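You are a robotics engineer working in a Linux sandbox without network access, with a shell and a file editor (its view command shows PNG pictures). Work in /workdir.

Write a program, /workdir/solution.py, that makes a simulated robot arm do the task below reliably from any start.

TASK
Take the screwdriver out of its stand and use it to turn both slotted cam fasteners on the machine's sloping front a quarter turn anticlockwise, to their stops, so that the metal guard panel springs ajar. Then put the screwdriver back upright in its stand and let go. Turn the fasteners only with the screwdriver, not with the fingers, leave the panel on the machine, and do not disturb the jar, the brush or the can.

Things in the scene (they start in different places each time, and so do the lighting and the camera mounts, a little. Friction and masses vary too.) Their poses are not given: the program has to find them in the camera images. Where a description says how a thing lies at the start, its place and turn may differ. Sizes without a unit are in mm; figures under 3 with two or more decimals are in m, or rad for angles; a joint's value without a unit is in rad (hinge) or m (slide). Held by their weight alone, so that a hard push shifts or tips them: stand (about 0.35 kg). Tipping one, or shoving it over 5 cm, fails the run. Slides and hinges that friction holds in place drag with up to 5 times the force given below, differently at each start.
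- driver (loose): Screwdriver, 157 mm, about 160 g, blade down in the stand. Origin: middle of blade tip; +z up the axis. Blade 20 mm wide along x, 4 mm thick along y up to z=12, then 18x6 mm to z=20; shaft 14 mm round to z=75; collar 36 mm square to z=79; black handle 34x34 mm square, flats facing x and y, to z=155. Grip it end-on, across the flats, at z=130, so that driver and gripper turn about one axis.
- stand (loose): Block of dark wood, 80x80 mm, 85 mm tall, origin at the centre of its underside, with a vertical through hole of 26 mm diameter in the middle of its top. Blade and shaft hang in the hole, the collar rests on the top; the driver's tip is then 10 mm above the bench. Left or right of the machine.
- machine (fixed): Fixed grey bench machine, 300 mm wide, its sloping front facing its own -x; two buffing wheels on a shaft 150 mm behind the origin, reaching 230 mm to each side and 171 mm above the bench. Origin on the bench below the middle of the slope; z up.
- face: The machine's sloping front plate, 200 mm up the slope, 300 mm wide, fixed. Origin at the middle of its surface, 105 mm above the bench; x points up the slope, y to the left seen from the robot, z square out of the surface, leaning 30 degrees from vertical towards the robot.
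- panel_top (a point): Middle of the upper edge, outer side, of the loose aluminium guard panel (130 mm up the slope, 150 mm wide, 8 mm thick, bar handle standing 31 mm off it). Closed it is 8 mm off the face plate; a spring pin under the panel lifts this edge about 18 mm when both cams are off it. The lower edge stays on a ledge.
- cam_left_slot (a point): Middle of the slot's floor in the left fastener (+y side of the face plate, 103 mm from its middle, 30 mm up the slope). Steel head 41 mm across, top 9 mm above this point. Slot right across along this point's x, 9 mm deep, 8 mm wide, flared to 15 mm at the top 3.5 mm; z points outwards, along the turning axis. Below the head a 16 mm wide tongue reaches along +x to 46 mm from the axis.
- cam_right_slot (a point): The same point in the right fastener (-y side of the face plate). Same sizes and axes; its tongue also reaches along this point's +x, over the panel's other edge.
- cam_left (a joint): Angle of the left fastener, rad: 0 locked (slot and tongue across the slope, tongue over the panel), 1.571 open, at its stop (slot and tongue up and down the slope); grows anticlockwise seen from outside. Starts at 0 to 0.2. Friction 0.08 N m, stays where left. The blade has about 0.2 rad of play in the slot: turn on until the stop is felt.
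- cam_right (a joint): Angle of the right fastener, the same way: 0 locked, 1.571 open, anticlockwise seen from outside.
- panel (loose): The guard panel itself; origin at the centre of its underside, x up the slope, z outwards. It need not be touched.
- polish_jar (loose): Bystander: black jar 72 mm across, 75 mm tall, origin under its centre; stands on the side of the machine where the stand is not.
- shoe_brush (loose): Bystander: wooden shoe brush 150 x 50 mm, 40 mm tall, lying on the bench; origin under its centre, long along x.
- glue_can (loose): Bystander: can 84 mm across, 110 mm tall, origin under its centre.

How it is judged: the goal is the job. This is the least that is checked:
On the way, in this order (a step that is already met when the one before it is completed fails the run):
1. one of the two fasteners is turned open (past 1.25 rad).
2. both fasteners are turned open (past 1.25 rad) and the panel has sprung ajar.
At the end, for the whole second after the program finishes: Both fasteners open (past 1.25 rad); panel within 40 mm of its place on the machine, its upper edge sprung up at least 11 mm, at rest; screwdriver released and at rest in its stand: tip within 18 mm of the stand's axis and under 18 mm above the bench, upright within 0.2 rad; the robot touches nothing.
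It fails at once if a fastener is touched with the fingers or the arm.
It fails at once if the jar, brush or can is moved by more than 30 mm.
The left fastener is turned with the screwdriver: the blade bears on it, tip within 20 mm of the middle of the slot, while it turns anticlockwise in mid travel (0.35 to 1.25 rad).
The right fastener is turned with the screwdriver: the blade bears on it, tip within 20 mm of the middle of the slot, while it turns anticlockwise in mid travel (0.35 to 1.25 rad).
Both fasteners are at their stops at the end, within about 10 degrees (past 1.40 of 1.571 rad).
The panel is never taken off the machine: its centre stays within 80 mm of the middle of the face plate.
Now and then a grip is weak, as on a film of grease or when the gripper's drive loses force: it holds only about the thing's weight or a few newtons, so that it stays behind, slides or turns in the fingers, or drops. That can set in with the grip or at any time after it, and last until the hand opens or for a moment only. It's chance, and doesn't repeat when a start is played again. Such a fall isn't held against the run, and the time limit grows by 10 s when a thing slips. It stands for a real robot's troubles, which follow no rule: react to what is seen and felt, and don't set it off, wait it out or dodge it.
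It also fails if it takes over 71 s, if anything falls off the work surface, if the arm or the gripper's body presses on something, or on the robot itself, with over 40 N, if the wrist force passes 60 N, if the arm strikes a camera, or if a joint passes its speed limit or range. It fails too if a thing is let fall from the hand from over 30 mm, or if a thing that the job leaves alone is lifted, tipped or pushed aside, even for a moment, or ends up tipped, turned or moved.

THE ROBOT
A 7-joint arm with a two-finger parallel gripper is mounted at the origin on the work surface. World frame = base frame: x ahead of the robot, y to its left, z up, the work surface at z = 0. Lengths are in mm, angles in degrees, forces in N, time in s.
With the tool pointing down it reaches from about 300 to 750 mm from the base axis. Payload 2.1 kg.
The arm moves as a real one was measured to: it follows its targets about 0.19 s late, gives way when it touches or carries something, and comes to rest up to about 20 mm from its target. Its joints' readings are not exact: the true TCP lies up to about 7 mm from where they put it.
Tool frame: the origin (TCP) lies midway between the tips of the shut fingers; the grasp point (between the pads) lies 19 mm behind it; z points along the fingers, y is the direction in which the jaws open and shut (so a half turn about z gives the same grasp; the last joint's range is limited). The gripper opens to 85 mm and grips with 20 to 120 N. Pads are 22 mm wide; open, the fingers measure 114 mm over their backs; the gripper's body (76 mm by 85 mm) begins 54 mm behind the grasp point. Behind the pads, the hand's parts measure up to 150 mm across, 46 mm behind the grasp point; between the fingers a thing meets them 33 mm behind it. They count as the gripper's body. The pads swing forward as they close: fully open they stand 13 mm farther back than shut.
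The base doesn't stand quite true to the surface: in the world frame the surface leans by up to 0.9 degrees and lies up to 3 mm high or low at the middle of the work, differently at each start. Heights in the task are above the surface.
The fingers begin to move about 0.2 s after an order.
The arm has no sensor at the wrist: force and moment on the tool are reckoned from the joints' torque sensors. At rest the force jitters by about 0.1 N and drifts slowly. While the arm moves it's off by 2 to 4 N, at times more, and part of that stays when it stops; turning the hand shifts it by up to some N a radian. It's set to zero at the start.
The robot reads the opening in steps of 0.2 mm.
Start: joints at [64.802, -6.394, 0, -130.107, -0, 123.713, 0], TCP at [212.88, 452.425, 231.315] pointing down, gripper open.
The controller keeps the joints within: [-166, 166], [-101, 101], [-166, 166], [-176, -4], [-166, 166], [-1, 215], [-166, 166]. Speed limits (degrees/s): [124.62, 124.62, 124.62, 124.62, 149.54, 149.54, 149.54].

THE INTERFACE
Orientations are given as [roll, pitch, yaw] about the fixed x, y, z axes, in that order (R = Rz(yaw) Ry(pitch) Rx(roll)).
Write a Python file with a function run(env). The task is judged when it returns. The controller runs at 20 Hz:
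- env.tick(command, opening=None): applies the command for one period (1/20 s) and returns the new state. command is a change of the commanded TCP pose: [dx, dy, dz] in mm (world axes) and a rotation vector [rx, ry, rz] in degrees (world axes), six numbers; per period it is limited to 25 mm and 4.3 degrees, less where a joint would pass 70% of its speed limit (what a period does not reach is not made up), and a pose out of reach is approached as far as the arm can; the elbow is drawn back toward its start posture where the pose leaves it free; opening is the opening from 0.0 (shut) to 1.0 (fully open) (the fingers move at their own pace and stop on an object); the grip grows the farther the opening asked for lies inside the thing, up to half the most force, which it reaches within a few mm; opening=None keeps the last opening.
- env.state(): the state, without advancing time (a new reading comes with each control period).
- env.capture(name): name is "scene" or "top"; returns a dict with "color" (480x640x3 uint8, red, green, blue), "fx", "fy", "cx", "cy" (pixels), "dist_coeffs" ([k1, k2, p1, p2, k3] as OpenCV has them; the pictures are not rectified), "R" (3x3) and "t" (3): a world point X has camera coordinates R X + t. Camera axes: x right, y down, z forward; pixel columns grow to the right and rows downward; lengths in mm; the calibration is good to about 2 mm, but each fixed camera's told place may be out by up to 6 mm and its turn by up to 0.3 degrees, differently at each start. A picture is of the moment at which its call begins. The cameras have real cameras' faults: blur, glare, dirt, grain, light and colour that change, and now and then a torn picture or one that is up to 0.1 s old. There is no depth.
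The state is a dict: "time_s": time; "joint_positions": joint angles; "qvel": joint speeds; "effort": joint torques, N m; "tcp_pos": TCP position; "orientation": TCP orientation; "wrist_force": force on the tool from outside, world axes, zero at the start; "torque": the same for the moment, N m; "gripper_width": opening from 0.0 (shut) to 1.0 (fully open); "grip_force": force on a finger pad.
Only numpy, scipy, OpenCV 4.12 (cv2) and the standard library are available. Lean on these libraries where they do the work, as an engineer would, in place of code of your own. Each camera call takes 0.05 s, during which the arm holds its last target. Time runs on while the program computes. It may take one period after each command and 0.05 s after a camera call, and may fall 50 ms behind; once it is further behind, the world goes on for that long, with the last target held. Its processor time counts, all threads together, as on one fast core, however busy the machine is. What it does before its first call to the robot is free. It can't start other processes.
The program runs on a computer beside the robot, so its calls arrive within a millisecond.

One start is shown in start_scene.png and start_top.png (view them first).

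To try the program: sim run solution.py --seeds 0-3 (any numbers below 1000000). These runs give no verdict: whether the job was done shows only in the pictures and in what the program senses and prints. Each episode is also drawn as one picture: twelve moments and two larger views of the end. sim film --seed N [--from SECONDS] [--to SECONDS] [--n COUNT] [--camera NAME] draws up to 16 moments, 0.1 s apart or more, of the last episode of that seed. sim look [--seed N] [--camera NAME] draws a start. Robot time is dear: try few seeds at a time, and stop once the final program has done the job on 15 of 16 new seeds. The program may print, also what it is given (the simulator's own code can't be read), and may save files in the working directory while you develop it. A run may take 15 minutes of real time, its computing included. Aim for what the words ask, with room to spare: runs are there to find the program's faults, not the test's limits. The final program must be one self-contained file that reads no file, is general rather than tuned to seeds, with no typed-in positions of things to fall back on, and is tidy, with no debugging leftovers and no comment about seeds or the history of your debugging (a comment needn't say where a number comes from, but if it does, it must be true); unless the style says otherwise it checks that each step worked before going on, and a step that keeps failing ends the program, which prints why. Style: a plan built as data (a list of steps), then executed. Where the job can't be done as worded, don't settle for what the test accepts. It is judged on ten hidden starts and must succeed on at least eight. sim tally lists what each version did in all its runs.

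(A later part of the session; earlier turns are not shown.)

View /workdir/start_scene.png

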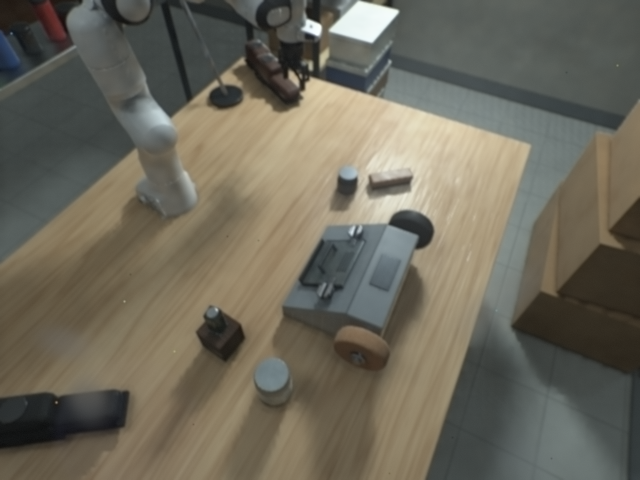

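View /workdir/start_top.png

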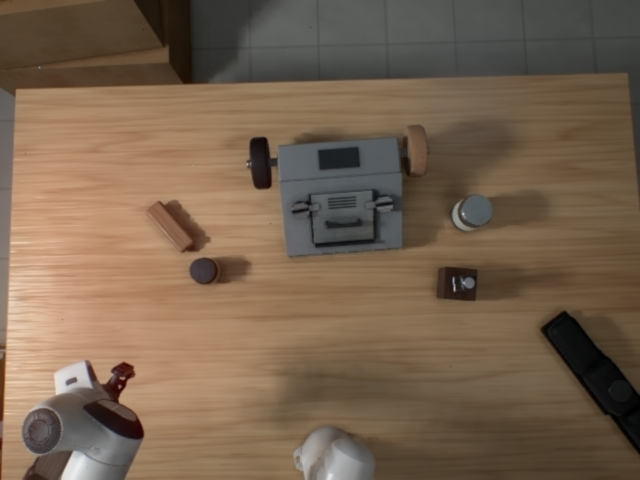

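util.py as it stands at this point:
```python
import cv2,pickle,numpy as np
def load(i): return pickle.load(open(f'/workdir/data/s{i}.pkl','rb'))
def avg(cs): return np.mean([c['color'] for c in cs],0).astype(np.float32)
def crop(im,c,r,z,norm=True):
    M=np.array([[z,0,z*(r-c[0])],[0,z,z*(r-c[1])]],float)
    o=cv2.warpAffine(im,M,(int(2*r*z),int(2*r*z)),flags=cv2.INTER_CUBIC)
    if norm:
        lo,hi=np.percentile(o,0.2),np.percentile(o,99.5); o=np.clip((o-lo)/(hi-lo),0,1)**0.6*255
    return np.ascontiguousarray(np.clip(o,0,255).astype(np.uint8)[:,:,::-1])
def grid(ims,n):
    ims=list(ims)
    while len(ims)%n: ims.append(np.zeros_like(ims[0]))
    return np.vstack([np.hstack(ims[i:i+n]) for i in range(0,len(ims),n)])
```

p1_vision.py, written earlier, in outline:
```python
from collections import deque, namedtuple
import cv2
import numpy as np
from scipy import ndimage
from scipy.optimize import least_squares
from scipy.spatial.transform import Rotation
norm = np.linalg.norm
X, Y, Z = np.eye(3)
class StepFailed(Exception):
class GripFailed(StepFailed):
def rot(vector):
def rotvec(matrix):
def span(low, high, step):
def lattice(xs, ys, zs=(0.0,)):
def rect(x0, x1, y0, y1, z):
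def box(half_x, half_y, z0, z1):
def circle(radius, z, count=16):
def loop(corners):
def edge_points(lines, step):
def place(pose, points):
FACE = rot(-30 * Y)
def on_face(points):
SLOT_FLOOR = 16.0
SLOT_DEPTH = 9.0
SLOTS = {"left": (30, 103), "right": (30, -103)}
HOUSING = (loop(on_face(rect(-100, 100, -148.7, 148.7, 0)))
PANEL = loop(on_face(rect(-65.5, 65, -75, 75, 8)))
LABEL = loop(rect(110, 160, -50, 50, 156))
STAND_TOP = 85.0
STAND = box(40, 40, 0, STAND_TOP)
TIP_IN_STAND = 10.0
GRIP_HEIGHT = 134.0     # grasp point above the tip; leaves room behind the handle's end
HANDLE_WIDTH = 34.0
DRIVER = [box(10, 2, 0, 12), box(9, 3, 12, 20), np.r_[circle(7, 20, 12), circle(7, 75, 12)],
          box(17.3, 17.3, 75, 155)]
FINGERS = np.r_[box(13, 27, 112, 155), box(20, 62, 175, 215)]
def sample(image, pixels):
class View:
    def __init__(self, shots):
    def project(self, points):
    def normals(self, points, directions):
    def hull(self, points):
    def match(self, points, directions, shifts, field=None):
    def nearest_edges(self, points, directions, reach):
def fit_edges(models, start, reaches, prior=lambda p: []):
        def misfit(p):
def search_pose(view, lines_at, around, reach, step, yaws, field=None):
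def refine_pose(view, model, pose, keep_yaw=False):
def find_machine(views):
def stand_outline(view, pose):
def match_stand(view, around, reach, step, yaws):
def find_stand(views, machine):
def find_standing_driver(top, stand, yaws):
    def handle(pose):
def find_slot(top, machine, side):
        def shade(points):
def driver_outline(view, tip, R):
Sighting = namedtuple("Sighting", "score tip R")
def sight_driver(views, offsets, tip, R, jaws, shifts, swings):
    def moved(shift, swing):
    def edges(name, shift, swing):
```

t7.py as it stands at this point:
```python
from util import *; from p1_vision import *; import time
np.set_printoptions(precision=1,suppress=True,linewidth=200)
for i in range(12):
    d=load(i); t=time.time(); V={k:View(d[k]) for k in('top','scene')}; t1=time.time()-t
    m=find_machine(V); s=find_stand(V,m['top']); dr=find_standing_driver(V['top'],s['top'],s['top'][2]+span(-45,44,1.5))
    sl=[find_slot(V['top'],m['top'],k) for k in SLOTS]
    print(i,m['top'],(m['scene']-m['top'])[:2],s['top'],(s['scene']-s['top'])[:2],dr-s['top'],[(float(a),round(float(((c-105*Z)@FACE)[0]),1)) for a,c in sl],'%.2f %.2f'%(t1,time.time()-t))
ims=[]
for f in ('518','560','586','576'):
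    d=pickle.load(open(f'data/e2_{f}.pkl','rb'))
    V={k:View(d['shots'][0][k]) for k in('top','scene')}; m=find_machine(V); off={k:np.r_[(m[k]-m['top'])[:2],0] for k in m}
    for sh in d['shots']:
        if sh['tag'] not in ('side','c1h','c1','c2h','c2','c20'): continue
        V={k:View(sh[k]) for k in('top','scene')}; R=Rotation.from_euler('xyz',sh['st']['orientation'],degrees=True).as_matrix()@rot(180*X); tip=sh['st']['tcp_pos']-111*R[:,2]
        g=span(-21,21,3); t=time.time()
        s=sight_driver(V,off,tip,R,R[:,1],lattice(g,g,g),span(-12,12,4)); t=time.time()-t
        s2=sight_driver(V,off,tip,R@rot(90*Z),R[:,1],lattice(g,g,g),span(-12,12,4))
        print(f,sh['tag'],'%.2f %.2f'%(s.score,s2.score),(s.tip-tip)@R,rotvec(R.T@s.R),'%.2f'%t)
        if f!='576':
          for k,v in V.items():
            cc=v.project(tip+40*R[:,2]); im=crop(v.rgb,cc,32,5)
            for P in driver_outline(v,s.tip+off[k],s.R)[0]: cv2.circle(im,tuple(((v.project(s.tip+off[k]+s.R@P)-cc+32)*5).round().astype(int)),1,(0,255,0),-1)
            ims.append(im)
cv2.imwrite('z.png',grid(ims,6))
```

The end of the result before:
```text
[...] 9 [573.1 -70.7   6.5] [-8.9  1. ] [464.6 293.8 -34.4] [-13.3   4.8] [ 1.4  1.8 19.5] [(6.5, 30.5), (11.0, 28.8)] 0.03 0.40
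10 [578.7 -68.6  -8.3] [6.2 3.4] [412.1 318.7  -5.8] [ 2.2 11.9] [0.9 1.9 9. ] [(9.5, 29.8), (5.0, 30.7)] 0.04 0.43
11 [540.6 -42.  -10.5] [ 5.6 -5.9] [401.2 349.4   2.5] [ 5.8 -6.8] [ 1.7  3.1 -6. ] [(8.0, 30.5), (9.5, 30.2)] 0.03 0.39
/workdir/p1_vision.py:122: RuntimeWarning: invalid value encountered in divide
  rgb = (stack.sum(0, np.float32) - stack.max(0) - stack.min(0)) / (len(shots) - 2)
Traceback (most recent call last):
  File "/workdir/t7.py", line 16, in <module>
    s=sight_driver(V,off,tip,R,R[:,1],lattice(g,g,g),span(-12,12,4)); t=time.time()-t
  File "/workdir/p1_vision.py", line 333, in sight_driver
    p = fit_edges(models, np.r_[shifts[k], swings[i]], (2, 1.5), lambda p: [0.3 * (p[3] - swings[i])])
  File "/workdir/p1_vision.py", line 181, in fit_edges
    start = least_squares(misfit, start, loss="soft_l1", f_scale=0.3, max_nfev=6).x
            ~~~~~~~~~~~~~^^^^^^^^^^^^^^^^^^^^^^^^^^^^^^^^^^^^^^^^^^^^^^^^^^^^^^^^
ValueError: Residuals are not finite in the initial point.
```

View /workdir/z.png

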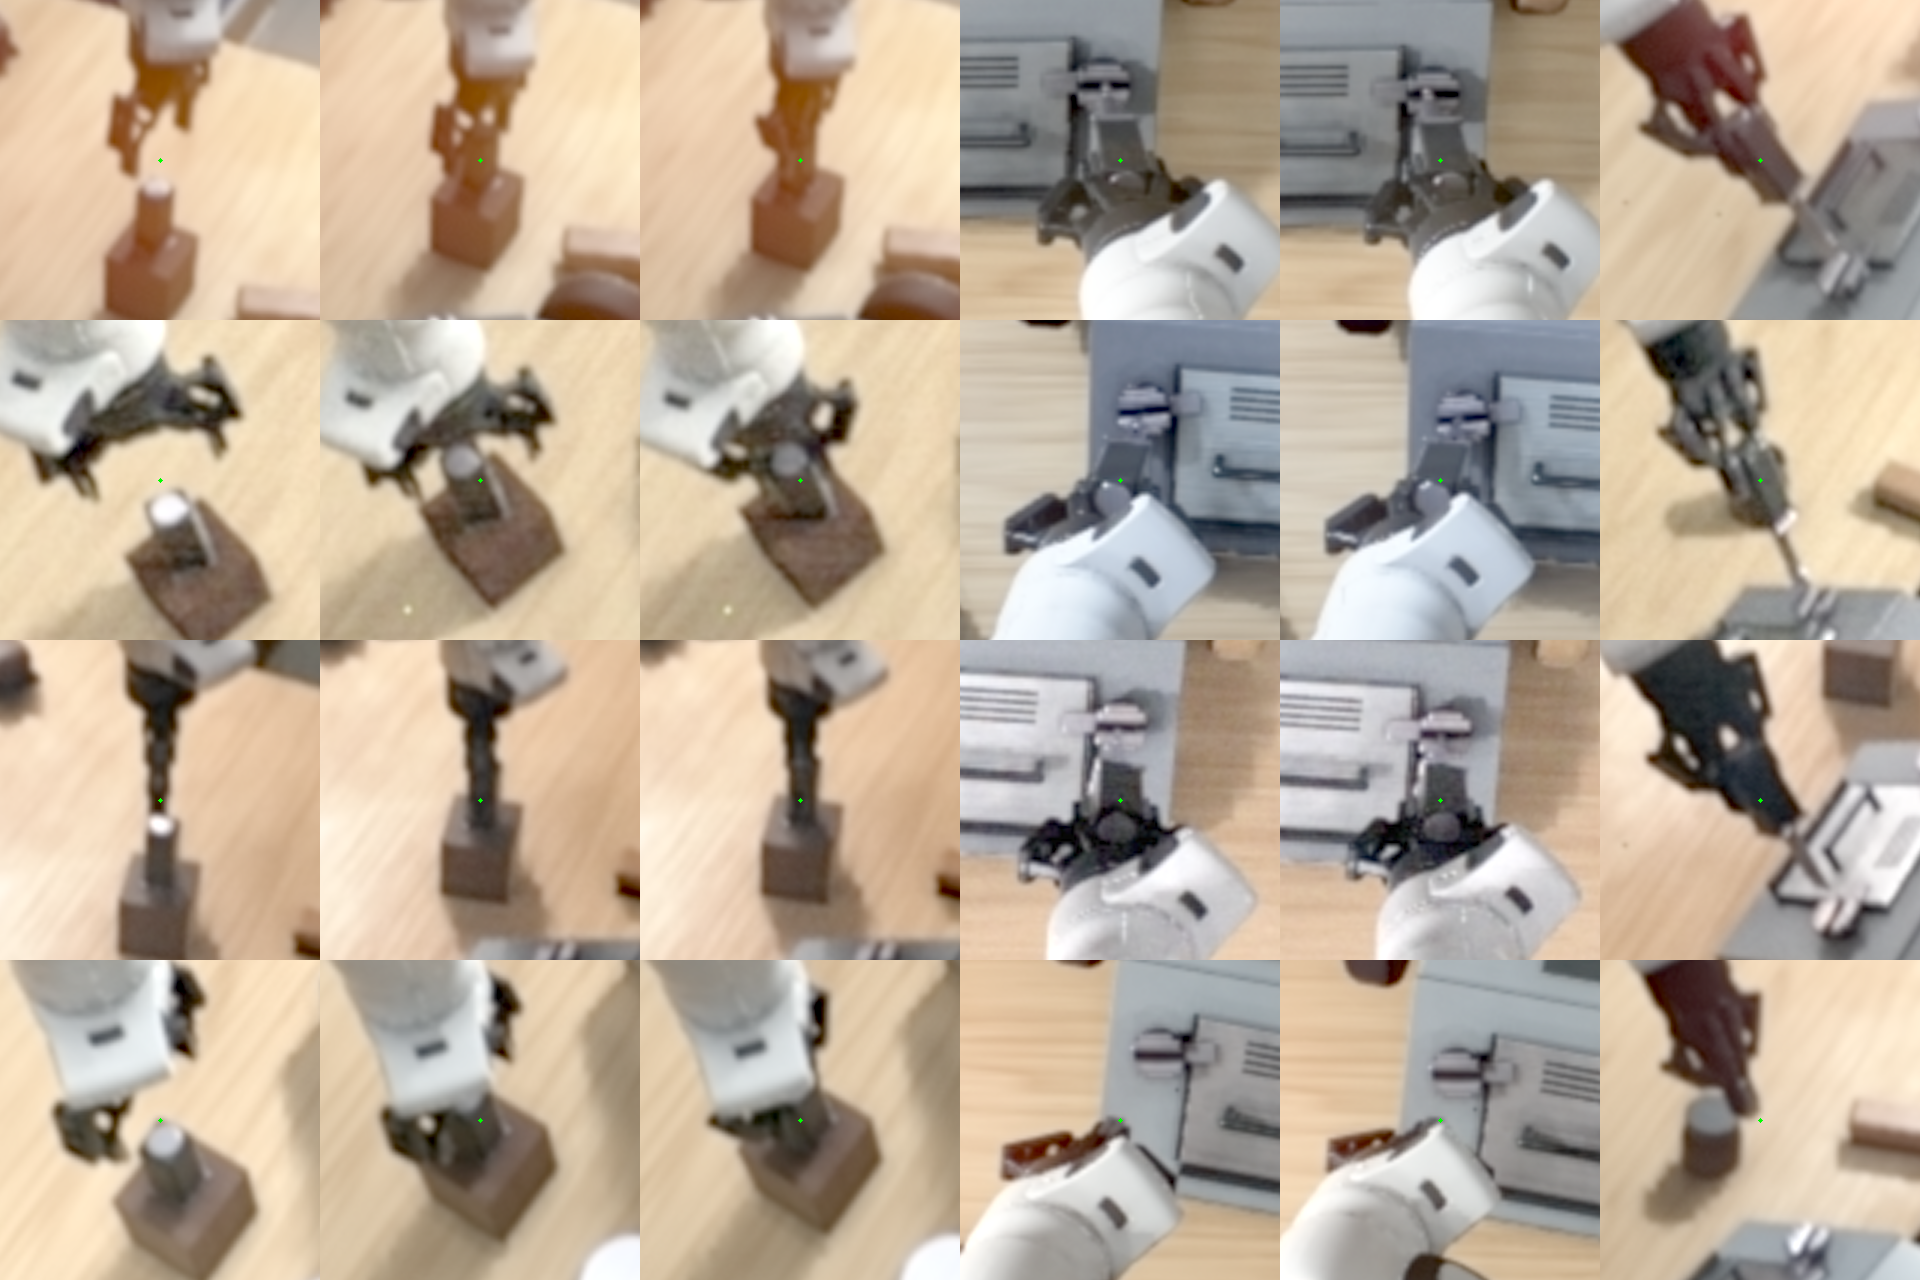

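```bash
cd /workdir; sed -i "s/V={k:View(sh\[k\])/V={k:View(sh[k]*2)/; s/^for i in range(12):/for i in range(0):/" t7.py; rm z.png; python3 t7.py
cat > t8.py <<'E'
from util import *; from p1_vision import *
ims=[]
for i in (1,3,5,8,10,11):
    d=load(i); V={k:View(d[k]) for k in('top','scene')}; m=find_machine(V)
    for k,v in V.items():
        cc=v.project(place(m[k],np.r_[40,0,100.])); im=crop(v.rgb,cc,80,3)
        for P in place(m[k],edge_points(HOUSING+PANEL+LABEL,16)[0]): cv2.circle(im,tuple(((v.project(P)-cc+80)*3).round().astype(int)),1,(0,255,0),-1)
        ims.append(im)
cv2.imwrite('z2.png',grid(ims,4))
E
python3 t8.py
```

View /workdir/z.png

View /workdir/z2.png

```text
518 side 0.56 0.49 [ 8.7 -6.6  1.5] [-0.  -2.7  0. ] 0.12
518 c1h 0.57 0.49 [ 6.7 -9.  -0.4] [-0.  -4.2 -0. ] 0.13
518 c1 0.50 0.48 [ -5.9 -17.2  -0.3] [ 0.   3.8 -0. ] 0.12
518 c2h 0.54 0.49 [5.4 0.  8.2] [ 0.   1.4 -0. ] 0.12
518 c2 0.42 0.43 [ -4.  -14.9 -13.6] [-0.  -0.3 -0. ] 0.13
518 c20 0.34 0.37 [-12.1   2.6  -3.4] [0.  6.7 0. ] 0.12
560 side 0.38 0.35 [-0.9 -3.6 -0.5] [ 0.  -0.3  0. ] 0.12
560 c1h 0.59 0.57 [-4.9 -1.1 -2.5] [0. 4. 0.] 0.12
560 c1 0.52 0.36 [-4.6  0.2 -8.6] [-0.   2.7 -0. ] 0.12
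560 c2h 0.44 0.35 [17.  17.4  2.5] [-0.   2.3  0. ] 0.12
560 c2 0.48 0.44 [-13.6 -11.3  -5.6] [-0.   7.6  0. ] 0.13
560 c20 0.31 0.48 [ 4.3 -4.6  1.9] [-0.  -1.9  0. ] 0.13
586 side 0.72 0.50 [ 5.8 -7.8 10.8] [-0.  -1.9  0. ] 0.13
586 c1h 0.42 0.34 [  3.6 -11.3   2.8] [-0.  -2.5 -0. ] 0.13
586 c1 0.48 0.29 [  3.2 -12.2   0.9] [ 0.  -2.3 -0. ] 0.12
586 c2h 0.54 0.60 [ 2.8 -7.7  5.2] [ 0.  -1.2 -0. ] 0.11
586 c2 0.37 0.49 [-17.5 -35.3 -14.9] [-0.  -1.2 -0. ] 0.11
586 c20 0.37 0.40 [-0.4  2.1  8.3] [ 0.  -0.4  0. ] 0.11
576 side 0.20 0.14 [ 32.6 -15.8  -1.8] [-0. -9.  0.] 0.10
576 c1h 0.26 0.30 [-20.1 -10.2  -3. ] [ 0.  -0.5  0. ] 0.07
576 c1 0.23 0.22 [-17.6   0.8  32.3] [-0.   0.3 -0. ] 0.08
576 c2h 0.22 0.26 [-10.4  -3.4  21.4] [-0.  -1.1  0. ] 0.09
576 c2 0.24 0.21 [-18.2  -0.9  22. ] [ 0.   3.8 -0. ] 0.09
576 c20 0.22 0.21 [-26.6  -7.1  42.7] [-0.   8.9 -0. ] 0.09
```

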